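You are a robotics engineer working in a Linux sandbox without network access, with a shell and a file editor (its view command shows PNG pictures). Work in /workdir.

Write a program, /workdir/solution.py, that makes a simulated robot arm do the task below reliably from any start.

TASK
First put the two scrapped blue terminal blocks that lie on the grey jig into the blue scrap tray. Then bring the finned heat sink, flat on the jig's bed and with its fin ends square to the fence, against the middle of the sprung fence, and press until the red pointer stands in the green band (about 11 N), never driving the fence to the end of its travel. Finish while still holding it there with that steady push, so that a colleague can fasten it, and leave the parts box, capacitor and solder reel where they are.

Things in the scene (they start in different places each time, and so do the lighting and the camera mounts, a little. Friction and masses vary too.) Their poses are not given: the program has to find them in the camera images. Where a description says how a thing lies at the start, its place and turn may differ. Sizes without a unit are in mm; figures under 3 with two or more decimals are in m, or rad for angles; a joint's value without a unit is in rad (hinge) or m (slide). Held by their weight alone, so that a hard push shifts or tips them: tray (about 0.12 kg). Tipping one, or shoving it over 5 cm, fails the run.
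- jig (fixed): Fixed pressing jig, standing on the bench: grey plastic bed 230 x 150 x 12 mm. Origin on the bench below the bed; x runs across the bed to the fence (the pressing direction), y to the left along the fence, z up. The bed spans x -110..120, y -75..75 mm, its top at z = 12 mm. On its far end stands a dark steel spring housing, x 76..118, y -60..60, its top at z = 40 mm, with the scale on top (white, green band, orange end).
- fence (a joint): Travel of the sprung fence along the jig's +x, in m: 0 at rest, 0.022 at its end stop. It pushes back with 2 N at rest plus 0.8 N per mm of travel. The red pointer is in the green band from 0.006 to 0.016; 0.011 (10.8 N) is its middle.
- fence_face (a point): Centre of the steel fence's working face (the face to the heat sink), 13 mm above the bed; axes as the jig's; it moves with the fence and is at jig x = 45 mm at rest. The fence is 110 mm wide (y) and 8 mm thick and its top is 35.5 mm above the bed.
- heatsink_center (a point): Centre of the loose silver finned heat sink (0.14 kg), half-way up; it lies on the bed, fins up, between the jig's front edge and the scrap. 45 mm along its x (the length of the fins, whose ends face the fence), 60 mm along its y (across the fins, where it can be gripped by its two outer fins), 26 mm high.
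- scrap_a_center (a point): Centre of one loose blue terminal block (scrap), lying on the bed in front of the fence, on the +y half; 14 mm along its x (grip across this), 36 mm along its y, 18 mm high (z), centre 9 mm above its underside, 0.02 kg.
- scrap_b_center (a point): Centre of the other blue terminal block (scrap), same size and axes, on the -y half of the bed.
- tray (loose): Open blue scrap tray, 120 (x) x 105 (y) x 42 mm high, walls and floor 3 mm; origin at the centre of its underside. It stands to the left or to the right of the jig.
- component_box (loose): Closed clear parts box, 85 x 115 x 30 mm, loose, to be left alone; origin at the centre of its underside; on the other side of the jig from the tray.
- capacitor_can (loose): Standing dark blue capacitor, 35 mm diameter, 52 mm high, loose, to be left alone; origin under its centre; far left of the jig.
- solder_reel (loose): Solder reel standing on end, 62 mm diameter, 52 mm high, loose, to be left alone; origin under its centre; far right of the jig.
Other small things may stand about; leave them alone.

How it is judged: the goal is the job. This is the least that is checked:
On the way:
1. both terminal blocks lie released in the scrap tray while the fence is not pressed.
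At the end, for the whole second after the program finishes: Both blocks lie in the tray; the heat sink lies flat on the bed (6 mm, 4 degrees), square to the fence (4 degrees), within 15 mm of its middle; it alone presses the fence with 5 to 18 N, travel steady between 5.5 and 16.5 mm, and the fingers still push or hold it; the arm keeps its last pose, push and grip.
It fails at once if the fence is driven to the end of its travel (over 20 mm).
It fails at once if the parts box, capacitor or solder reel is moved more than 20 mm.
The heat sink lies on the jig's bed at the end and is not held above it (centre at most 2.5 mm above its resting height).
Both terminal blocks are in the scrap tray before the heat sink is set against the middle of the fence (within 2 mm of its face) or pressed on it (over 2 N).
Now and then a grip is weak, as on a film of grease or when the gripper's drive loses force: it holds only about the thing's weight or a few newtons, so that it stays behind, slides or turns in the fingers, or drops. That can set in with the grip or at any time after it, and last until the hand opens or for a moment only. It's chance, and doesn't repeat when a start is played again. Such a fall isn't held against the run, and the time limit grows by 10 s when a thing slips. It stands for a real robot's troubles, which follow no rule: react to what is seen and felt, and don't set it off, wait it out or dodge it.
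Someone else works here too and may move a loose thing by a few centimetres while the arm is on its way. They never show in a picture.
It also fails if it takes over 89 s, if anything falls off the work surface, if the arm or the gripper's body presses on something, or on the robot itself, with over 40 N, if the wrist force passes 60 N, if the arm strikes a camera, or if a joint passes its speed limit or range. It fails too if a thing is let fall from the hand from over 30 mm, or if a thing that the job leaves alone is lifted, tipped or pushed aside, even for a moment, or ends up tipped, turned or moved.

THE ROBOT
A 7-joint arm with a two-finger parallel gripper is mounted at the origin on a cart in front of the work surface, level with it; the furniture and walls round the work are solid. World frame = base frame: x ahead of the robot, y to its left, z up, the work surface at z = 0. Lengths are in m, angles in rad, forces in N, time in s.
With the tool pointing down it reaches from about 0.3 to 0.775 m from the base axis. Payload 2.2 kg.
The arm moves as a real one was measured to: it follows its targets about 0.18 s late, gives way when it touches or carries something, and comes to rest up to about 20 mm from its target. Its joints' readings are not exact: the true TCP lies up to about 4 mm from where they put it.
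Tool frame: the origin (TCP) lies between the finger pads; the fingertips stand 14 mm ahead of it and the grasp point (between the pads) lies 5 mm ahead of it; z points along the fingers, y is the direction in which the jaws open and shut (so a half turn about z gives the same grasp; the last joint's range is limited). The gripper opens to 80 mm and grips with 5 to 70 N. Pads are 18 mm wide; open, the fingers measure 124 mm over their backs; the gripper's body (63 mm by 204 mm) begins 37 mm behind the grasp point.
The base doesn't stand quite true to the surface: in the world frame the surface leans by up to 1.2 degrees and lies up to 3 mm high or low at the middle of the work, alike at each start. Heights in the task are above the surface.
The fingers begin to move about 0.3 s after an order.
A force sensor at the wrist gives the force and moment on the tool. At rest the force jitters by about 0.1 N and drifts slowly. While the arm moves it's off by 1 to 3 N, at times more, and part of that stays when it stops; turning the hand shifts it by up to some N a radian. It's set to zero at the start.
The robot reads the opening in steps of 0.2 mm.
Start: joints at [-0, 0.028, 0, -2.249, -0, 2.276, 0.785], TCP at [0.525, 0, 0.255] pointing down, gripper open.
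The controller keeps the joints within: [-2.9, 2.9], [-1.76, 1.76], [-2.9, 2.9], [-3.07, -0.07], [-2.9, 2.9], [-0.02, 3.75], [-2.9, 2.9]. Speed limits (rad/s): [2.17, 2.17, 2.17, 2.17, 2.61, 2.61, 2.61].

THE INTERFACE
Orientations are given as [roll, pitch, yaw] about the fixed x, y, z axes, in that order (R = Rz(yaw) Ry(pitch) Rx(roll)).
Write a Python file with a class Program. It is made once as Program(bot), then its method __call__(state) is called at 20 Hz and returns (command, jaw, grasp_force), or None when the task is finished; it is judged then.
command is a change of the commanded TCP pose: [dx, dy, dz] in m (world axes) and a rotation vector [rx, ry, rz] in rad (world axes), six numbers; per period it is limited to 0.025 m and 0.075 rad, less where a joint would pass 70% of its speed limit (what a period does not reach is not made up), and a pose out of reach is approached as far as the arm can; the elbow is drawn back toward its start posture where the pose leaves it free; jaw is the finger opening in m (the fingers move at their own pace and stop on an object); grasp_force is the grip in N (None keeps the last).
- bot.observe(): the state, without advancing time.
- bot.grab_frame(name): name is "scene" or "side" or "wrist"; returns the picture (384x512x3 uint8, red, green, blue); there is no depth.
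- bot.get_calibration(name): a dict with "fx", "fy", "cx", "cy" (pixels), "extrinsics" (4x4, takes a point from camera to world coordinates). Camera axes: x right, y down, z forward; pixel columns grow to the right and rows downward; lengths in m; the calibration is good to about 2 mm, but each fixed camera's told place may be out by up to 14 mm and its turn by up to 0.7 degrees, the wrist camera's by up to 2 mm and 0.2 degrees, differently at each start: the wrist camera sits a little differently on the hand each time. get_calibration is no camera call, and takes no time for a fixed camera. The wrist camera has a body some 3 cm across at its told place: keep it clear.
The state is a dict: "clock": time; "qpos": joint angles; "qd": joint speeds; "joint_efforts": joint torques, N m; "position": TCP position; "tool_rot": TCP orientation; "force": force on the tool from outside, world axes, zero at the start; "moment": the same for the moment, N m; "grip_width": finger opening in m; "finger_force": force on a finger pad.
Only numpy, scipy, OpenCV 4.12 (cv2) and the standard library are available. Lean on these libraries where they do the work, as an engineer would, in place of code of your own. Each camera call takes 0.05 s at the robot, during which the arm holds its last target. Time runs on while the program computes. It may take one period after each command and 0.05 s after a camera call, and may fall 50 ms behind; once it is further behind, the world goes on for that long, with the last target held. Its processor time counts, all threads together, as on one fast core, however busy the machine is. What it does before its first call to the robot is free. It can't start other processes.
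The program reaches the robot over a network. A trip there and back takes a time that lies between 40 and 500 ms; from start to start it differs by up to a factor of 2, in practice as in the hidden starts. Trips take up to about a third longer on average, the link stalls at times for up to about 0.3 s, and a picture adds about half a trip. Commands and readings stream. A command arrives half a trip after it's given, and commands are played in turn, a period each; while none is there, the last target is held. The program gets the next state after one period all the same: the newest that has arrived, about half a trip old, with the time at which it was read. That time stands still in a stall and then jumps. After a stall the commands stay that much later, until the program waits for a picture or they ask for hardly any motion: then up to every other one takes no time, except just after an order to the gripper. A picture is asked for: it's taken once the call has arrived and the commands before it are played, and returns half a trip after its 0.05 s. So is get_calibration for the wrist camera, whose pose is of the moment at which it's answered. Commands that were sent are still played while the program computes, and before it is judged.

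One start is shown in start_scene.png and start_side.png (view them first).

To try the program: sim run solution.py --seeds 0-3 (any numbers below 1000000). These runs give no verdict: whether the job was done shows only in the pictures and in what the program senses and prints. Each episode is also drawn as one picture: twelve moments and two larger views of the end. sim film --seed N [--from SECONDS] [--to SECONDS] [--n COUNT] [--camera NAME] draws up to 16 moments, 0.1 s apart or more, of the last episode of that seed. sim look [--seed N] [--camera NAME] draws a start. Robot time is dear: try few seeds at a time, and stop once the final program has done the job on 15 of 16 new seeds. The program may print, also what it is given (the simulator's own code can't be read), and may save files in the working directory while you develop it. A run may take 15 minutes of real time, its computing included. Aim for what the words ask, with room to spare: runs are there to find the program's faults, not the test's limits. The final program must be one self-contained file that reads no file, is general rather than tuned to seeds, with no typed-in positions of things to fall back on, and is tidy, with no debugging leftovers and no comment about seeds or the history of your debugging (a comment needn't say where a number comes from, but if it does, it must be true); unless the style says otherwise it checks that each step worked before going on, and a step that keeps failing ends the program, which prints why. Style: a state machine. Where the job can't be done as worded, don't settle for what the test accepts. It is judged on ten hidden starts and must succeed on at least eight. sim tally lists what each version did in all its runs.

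```bash
cd /workdir; ls -la; sim --help; sim run --help; sim look --help; sim film --help; nproc; python3 -c "import matplotlib"
```

View /workdir/start_scene.png

View /workdir/start_side.png

```text
total 516
drwxr-xr-x  3 agent agent   4096 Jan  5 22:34 .
drwxr-xr-x 23 root  root    4096 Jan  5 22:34 ..
drwxr-xr-x  2 agent agent   4096 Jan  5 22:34 pics
-rw-r--r--  1 agent agent 252995 Jan  1  1970 start_scene.png
-rw-r--r--  1 agent agent 260039 Jan  1  1970 start_side.png
usage: sim [-h] {run,look,film,tally} ...

positional arguments:
  {run,look,film,tally}

options:
  -h, --help            show this help message and exit
usage: sim run [-h] [--seeds SEEDS] [--film] program

positional arguments:
  program

options:
  -h, --help     show this help message and exit
  --seeds SEEDS
  --film
usage: sim look [-h] [--seed SEED] [--camera CAMERA]

options:
  -h, --help       show this help message and exit
  --seed SEED
  --camera CAMERA
usage: sim film [-h] [--seed SEED] [--from START] [--to STOP] [--n N]
                [--camera CAMERA]

options:
  -h, --help       show this help message and exit
  --seed SEED
  --from START
  --to STOP
  --n N
  --camera CAMERA
4
Traceback (most recent call last):
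  File "<string>", line 1, in <module>
    import matplotlib
ModuleNotFoundError: No module named 'matplotlib'
```

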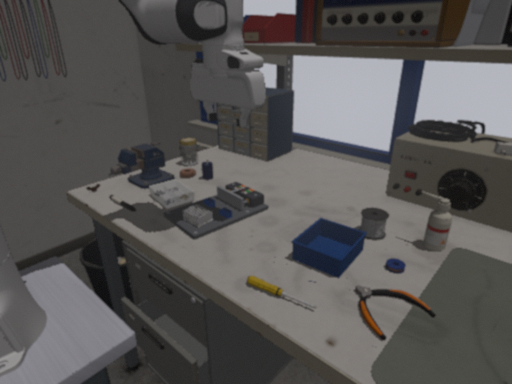

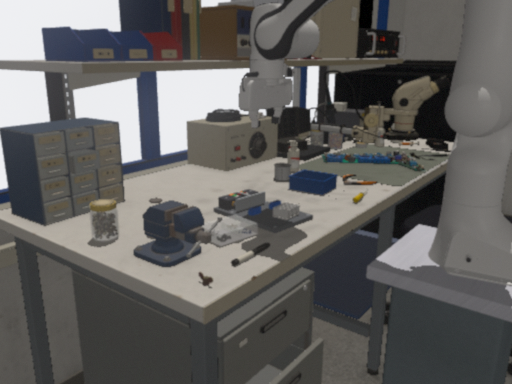

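```bash
cd /workdir; for s in 0 1 2 3 4 5; do sim look --seed $s --camera wrist; done; sim look --seed 1; ls pics; sim tally
```

```text
picture: /workdir/pics/look_1.png
picture: /workdir/pics/look_2.png
picture: /workdir/pics/look_3.png
picture: /workdir/pics/look_4.png
picture: /workdir/pics/look_5.png
picture: /workdir/pics/look_6.png
picture: /workdir/pics/look_7.png
look_1.png
look_2.png
look_3.png
look_4.png
look_5.png
look_6.png
look_7.png
no runs yet
```

```bash
cd /workdir; python3 -c "
import cv2,numpy as np
I=[cv2.imread(f'pics/look_{i}.png') for i in range(1,8)]
print([i.shape for i in I])
cv2.imwrite('m.png',np.vstack([np.hstack(I[:3]),np.hstack(I[3:6])]))"
```

View /workdir/m.png

```text
[(384, 512, 3), (384, 512, 3), (384, 512, 3), (384, 512, 3), (384, 512, 3), (384, 512, 3), (384, 512, 3)]
```

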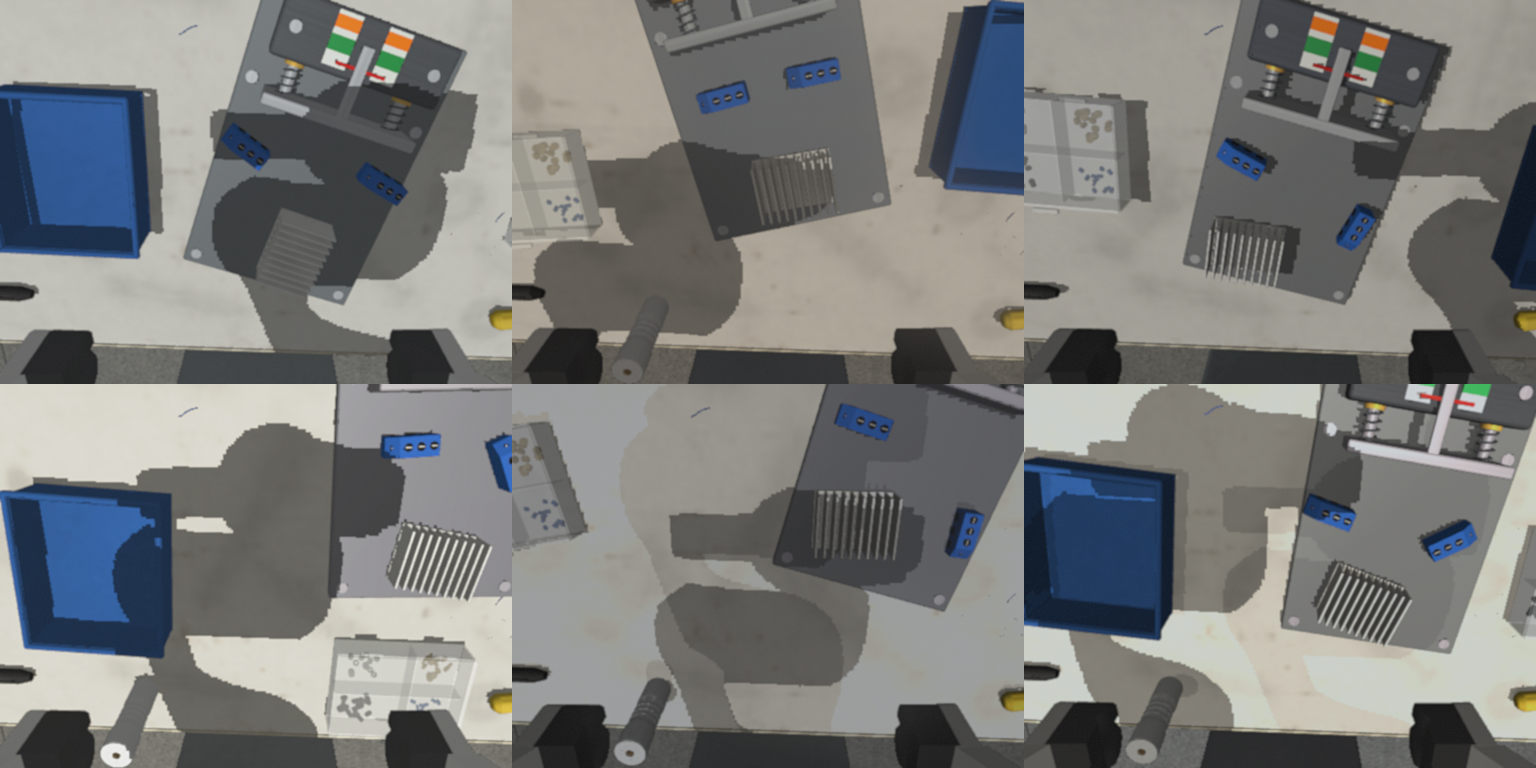

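```bash
cd /workdir; mkdir -p looks; for s in $(seq 0 23); do for c in wrist scene; do p=$(sim look --seed $s --camera $c | awk '{print $2}'); mv $p looks/${c}_$s.png; done; done; python3 -c "
import cv2,numpy as np
for c,r in (('wrist',range(6,22)),('scene',range(0,12))):
  I=[cv2.imread(f'looks/{c}_{i}.png') for i in r]
  cv2.imwrite(f'm_{c}.png',np.vstack([np.hstack(I[k:k+4]) for k in range(0,len(I),4)]))"
```

View /workdir/m_wrist.png

View /workdir/m_scene.png

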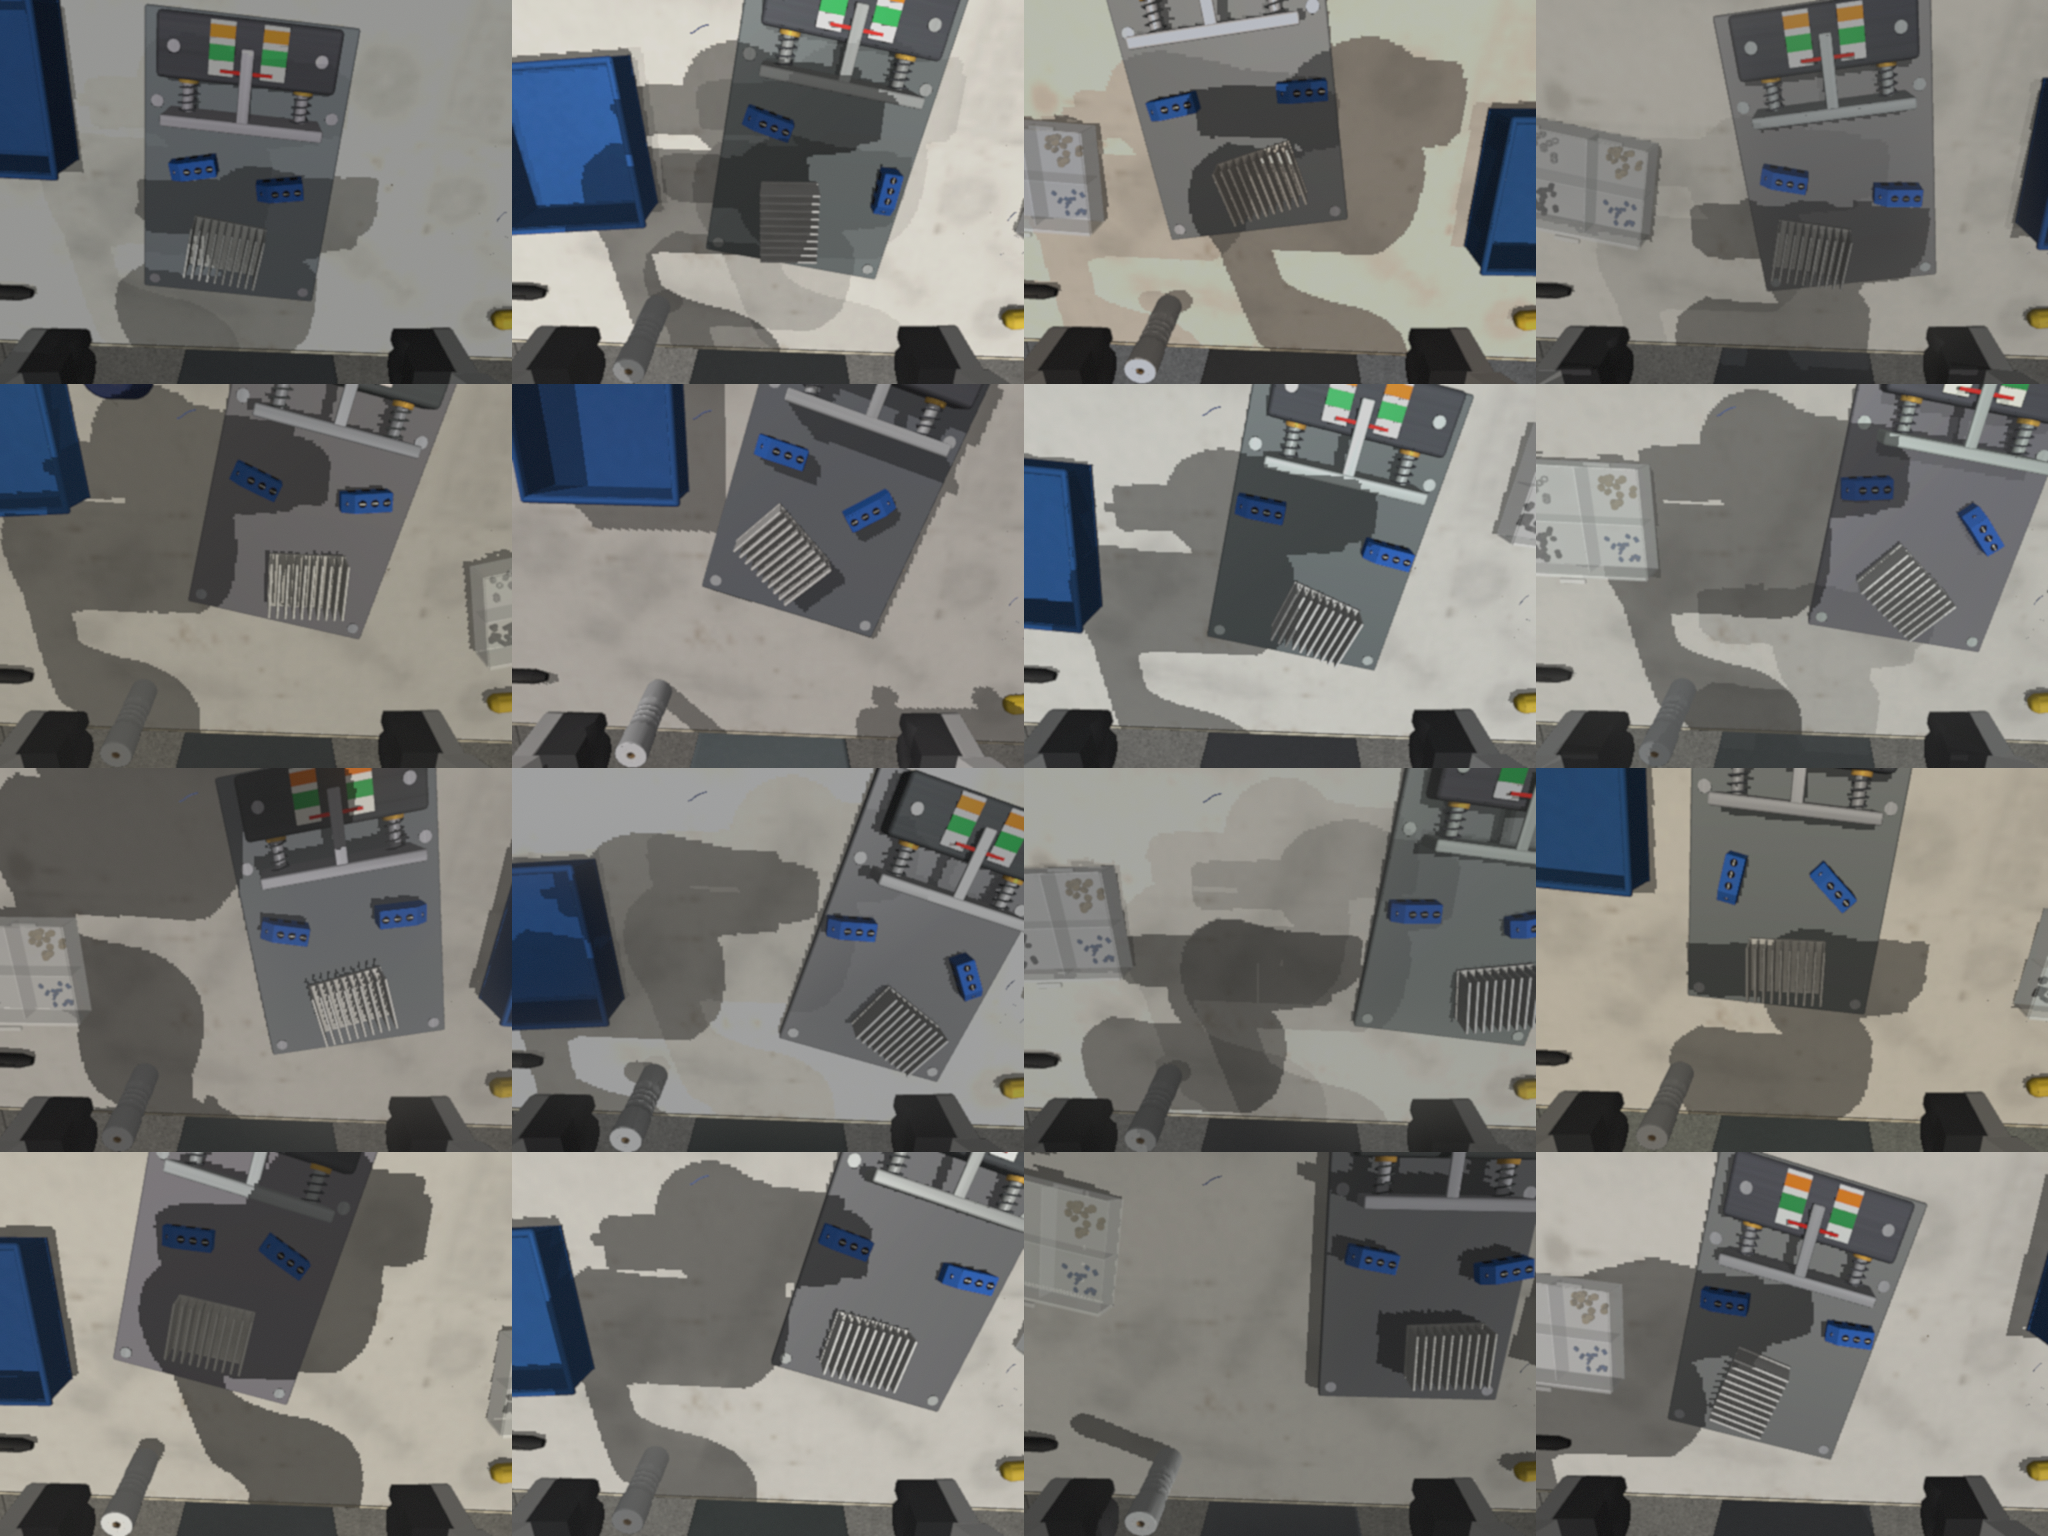

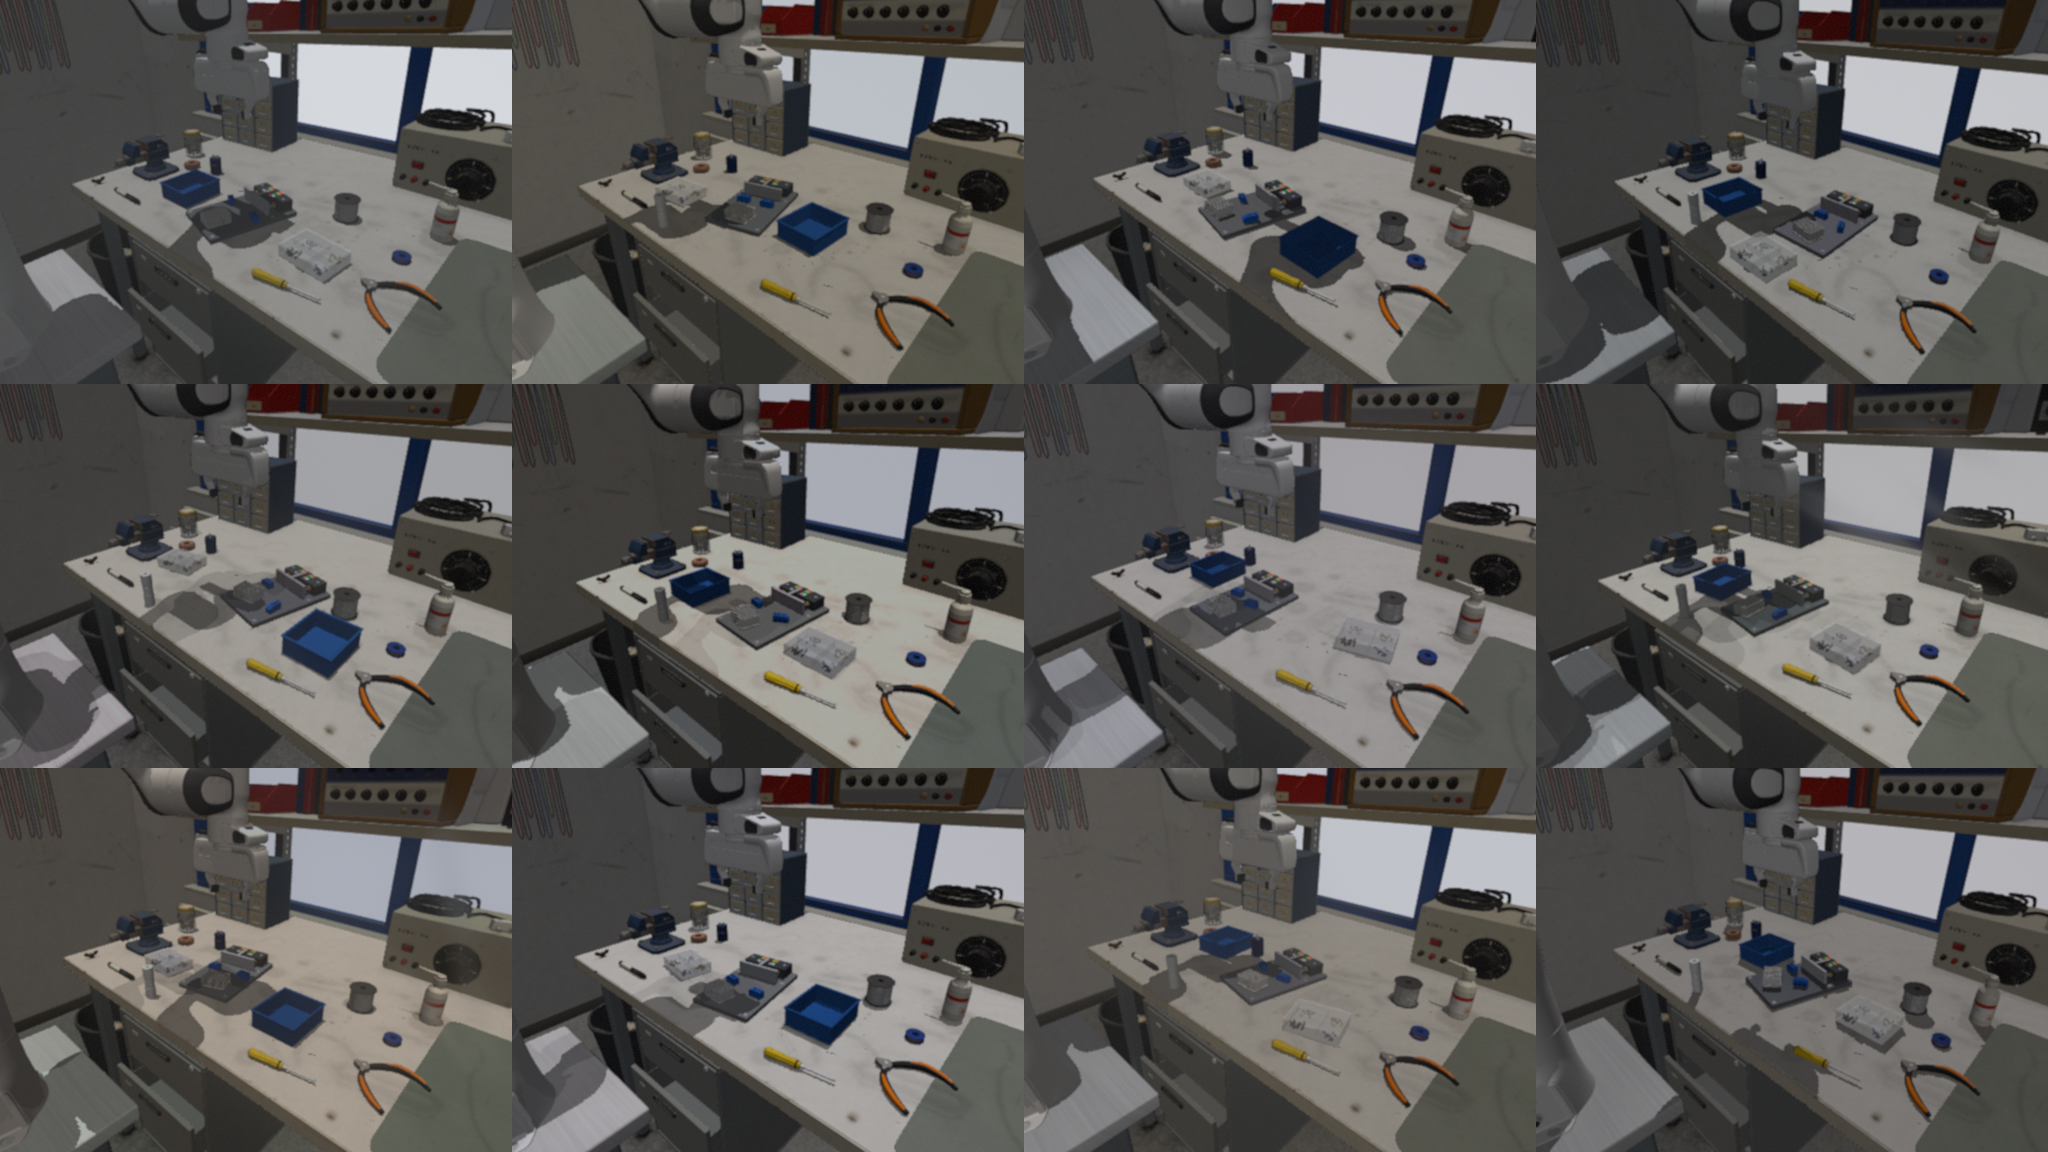

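```bash
cd /workdir; mkdir -p data; cat > probe.py <<'E'
import numpy as np, pickle, time
from scipy.spatial.transform import Rotation as R
np.set_printoptions(precision=4,suppress=True,linewidth=150)
class Program:
    def __init__(s,bot):
        s.bot=bot; s.g=s.run(); s.log=[]; s.fr=[]
    def __call__(s,st):
        s.st=st
        try:
            c=next(s.g); s.log.append((dict(st),s.cmd.copy(),s.yaw,c[1])); return c
        except StopIteration:
            pickle.dump((s.log,s.fr),open('data/probe.pkl','wb')); return None
    def snap(s,n='wrist'):
        t=s.bot.observe()['clock']
        im=s.bot.grab_frame(n); t1=s.bot.observe()['clock']; c=s.bot.get_calibration(n); o=s.bot.observe()
        s.fr.append((n,im,c,dict(o))); print(n,t,t1,o['clock'])
        if n=='wrist':
            T=np.eye(4);T[:3,:3]=R.from_euler('xyz',o['tool_rot']).as_matrix();T[:3,3]=o['position']
            print((np.linalg.inv(T)@c['extrinsics'])[:3].ravel())
        return c
    def mv(s,p,yaw,T,w,jaw=.08):
        p0=s.cmd.copy();y0=s.yaw;n=int(T*20)
        for i in range(1,n+1):
            u=i/n;u=u*u*(3-2*u);q=p0+(np.array(p)-p0)*u;y=y0+(yaw-y0)*u
            d=np.r_[q-s.cmd,0,0,y-s.yaw];s.cmd=q;s.yaw=y
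            yield d,jaw,20
        for i in range(int(w*20)): yield np.zeros(6),jaw,20
        print(s.st['clock'],'err',np.array(s.st['position'])-s.cmd,np.array(s.st['tool_rot']),s.yaw,np.array(s.st['force']))
    def run(s):
        print(s.st); s.cmd=np.array(s.st['position']); s.yaw=0
        for n in ('scene','side','wrist'): print(s.snap(n))
        yield from s.mv([.55,0,.33],0,1,1.5); s.snap()
        yield from s.mv([.53,-.05,.2],-.3,1,1.5); s.snap()
        yield from s.mv([.58,-.07,.11],-.3,1,1.5); s.snap()
        yield from s.mv([.50,-.05,.11],-.3,1,1.5,.035); s.snap()
        yield from s.mv([.46,-.04,.11],1.2,1.5,1.5,.035); s.snap();s.snap('scene');s.snap('side')
        yield from s.mv([.52,-.05,.11],-1.57,2.6,1.5,0); s.snap()
        for k in range(4): yield from s.mv(s.cmd+[.002,0,0],-1.57,.1,.6,0)
        yield from s.mv([.53,.16,.16],0,1.5,1.5); s.snap()
E
sim run probe.py --seeds 0
```

```text
seed 0: ran (26.74 s)
  peaks (forces smoothed over 0.04 s; joint_speed as a share of its limit): {'wrist_N': 0.99, 'joint_speed': 0.54}
  printed:
    {'clock': 0.0, 'qpos': array([-0.0001,  0.0304,  0.0001, -2.2504,  0.    ,  2.2766,  0.7854]), 'qd': array([-0.0023, -0.001 , -0.0018, -0.0008,  0.0012,  0.0034,  0.0004]), 'joint_efforts': array([ -0.0943, -29.5003,  -0.0596,  21.5231,   0.4805,   2.4447,   0.029 ]), 'position': array([0.5242, 0.    , 0.2527]), 'tool_rot': array([-3.1416,  0.0041, -0.    ]), 'force': array([0., 0., 0.]), 'moment': array([-0.0024, -0.0016, -0.0037]), 'finger_force': 0.0, 'grip_width': 0.08058499999999999}
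    scene 0.0 0.1 0.1
    {'fx': 348.8653293354869, 'fy': 348.8653293354869, 'cx': 254.9275958725171, 'cy': 193.13092563624045, 'extrinsics': array([[ 0.6738, -0.3579,  0.6465, -0.0138],
           [-0.7376, -0.2736,  0.6174, -0.5844],
           [-0.0441, -0.8928, -0.4483,  0.4432],
           [ 0.    ,  0.    ,  0.    ,  1.    ]])}
    side 0.1 0.2333 0.2333
    {'fx': 467.46506625479435, 'fy': 467.46506625479435, 'cx': 253.94187974829447, 'cy': 191.90338442109226, 'extrinsics': array([[-0.812 , -0.1563,  0.5623, -0.1989],
           [-0.5836,  0.2283, -0.7793,  0.9987],
           [-0.0065, -0.961 , -0.2766,  0.4064],
           [ 0.    ,  0.    ,  0.    ,  1.    ]])}
    wrist 0.2333 0.3583 0.4083
    [-0.0002 -0.9259 -0.3777  0.0832  1.     -0.0002 -0.0001  0.0068  0.0001 -0.3777  0.9259 -0.0789]
    {'fx': 425.59975967138644, 'fy': 425.59975967138644, 'cx': 264.42429718735275, 'cy': 189.5523748683646, 'extrinsics': array([[-0.0002, -0.9244, -0.3815,  0.6077],
           [-1.    ,  0.0002,  0.0001, -0.0068],
           [-0.0001,  0.3815, -0.9244,  0.3312],
           [ 0.    ,  0.    ,  0.    ,  1.    ]])}
    2.9 err [ 0.0011  0.     -0.007 ] [-3.1416 -0.0104 -0.    ] 0.0 [ 0.16    0.3148 -0.5835]
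    wrist 2.9 3.075 3.1333
    [-0.0002 -0.9259 -0.3777  0.0832  1.     -0.0001 -0.0001  0.0068  0.0001 -0.3777  0.9259 -0.0789]
    5.6333 err [-0.0002 -0.0003 -0.0031] [ 3.1326  0.0106 -0.2793] -0.3 [ 1.1681 -0.4357 -0.204 ]
    wrist 5.6333 5.7667 5.8333
    [-0.0002 -0.9259 -0.3777  0.0832  1.     -0.0002 -0.0001  0.0068  0.0001 -0.3777  0.9259 -0.0789]
    8.325 err [-0.006   0.0012 -0.0019] [ 3.1275  0.0042 -0.3005] -0.3 [ 1.7693 -0.6474 -0.279 ]
    wrist 8.325 8.4917 8.6083
    [-0.0002 -0.9259 -0.3777  0.0832  1.     -0.0001 -0.0001  0.0068  0.     -0.3777  0.9259 -0.0789]
    11.0917 err [ 0.0033 -0.0019 -0.0059] [ 3.135   0.0129 -0.2872] -0.3 [ 1.5796 -0.6091  0.0697]
    wrist 11.0917 11.275 11.325
    [-0.0002 -0.9259 -0.3777  0.0832  1.     -0.0002 -0.0001  0.0068  0.0001 -0.3777  0.9259 -0.0789]
    14.3333 err [ 0.0037  0.0017 -0.0063] [-3.1263  0.0025  1.1824] 1.2 [-6.2746 -2.3975  0.0333]
    wrist 14.3333 14.4833 14.5417
    [-0.0002 -0.9259 -0.3777  0.0832  1.     -0.0001 -0.0001  0.0068  0.0001 -0.3777  0.9259 -0.0789]
    scene 14.5417 14.675 14.675
    side 14.675 14.8167 14.8167
    18.9167 err [-0.0053  0.0017 -0.0018] [-3.1317  0.003  -1.5155] -1.57 [ 4.6655 -6.5833 -0.1533]
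    wrist 18.9167 19.1333 19.1917
    [-0.0002 -0.9259 -0.3777  0.0832  1.     -0.0002 -0.0001  0.0068  0.0001 -0.3777  0.9259 -0.0789]
    19.8917 err [-0.0055  0.0018 -0.0011] [-3.1295  0.0032 -1.5156] -1.57 [ 4.8041 -6.276   0.0986]
    20.5917 err [-0.0056  0.0018 -0.001 ] [-3.1294  0.0035 -1.5156] -1.57 [ 5.0412 -6.5807 -0.1369]
    21.2917 err [-0.0056  0.0019 -0.001 ] [-3.1294  0.0037 -1.5156] -1.57 [ 4.7114 -6.3705 -0.1518]
    21.9917 err [-0.0056  0.0019 -0.001 ] [-3.1295  0.0038 -1.5156] -1.57 [ 4.7376 -6.3235 -0.1415]
    24.9917 err [-0.002   0.0002 -0.0067] [ 3.1391 -0.0109  0.0127] 0.0 [-0.4012  0.089  -0.1219]
    wrist 24.9917 25.3583 25.4167
    [-0.0002 -0.9259 -0.3777  0.0832  1.     -0.0002 -0.0002  0.0068  0.0001 -0.3777  0.9259 -0.0789]
seed 0 drawn, picture: /workdir/pics/film_1_0.png
1 run
```

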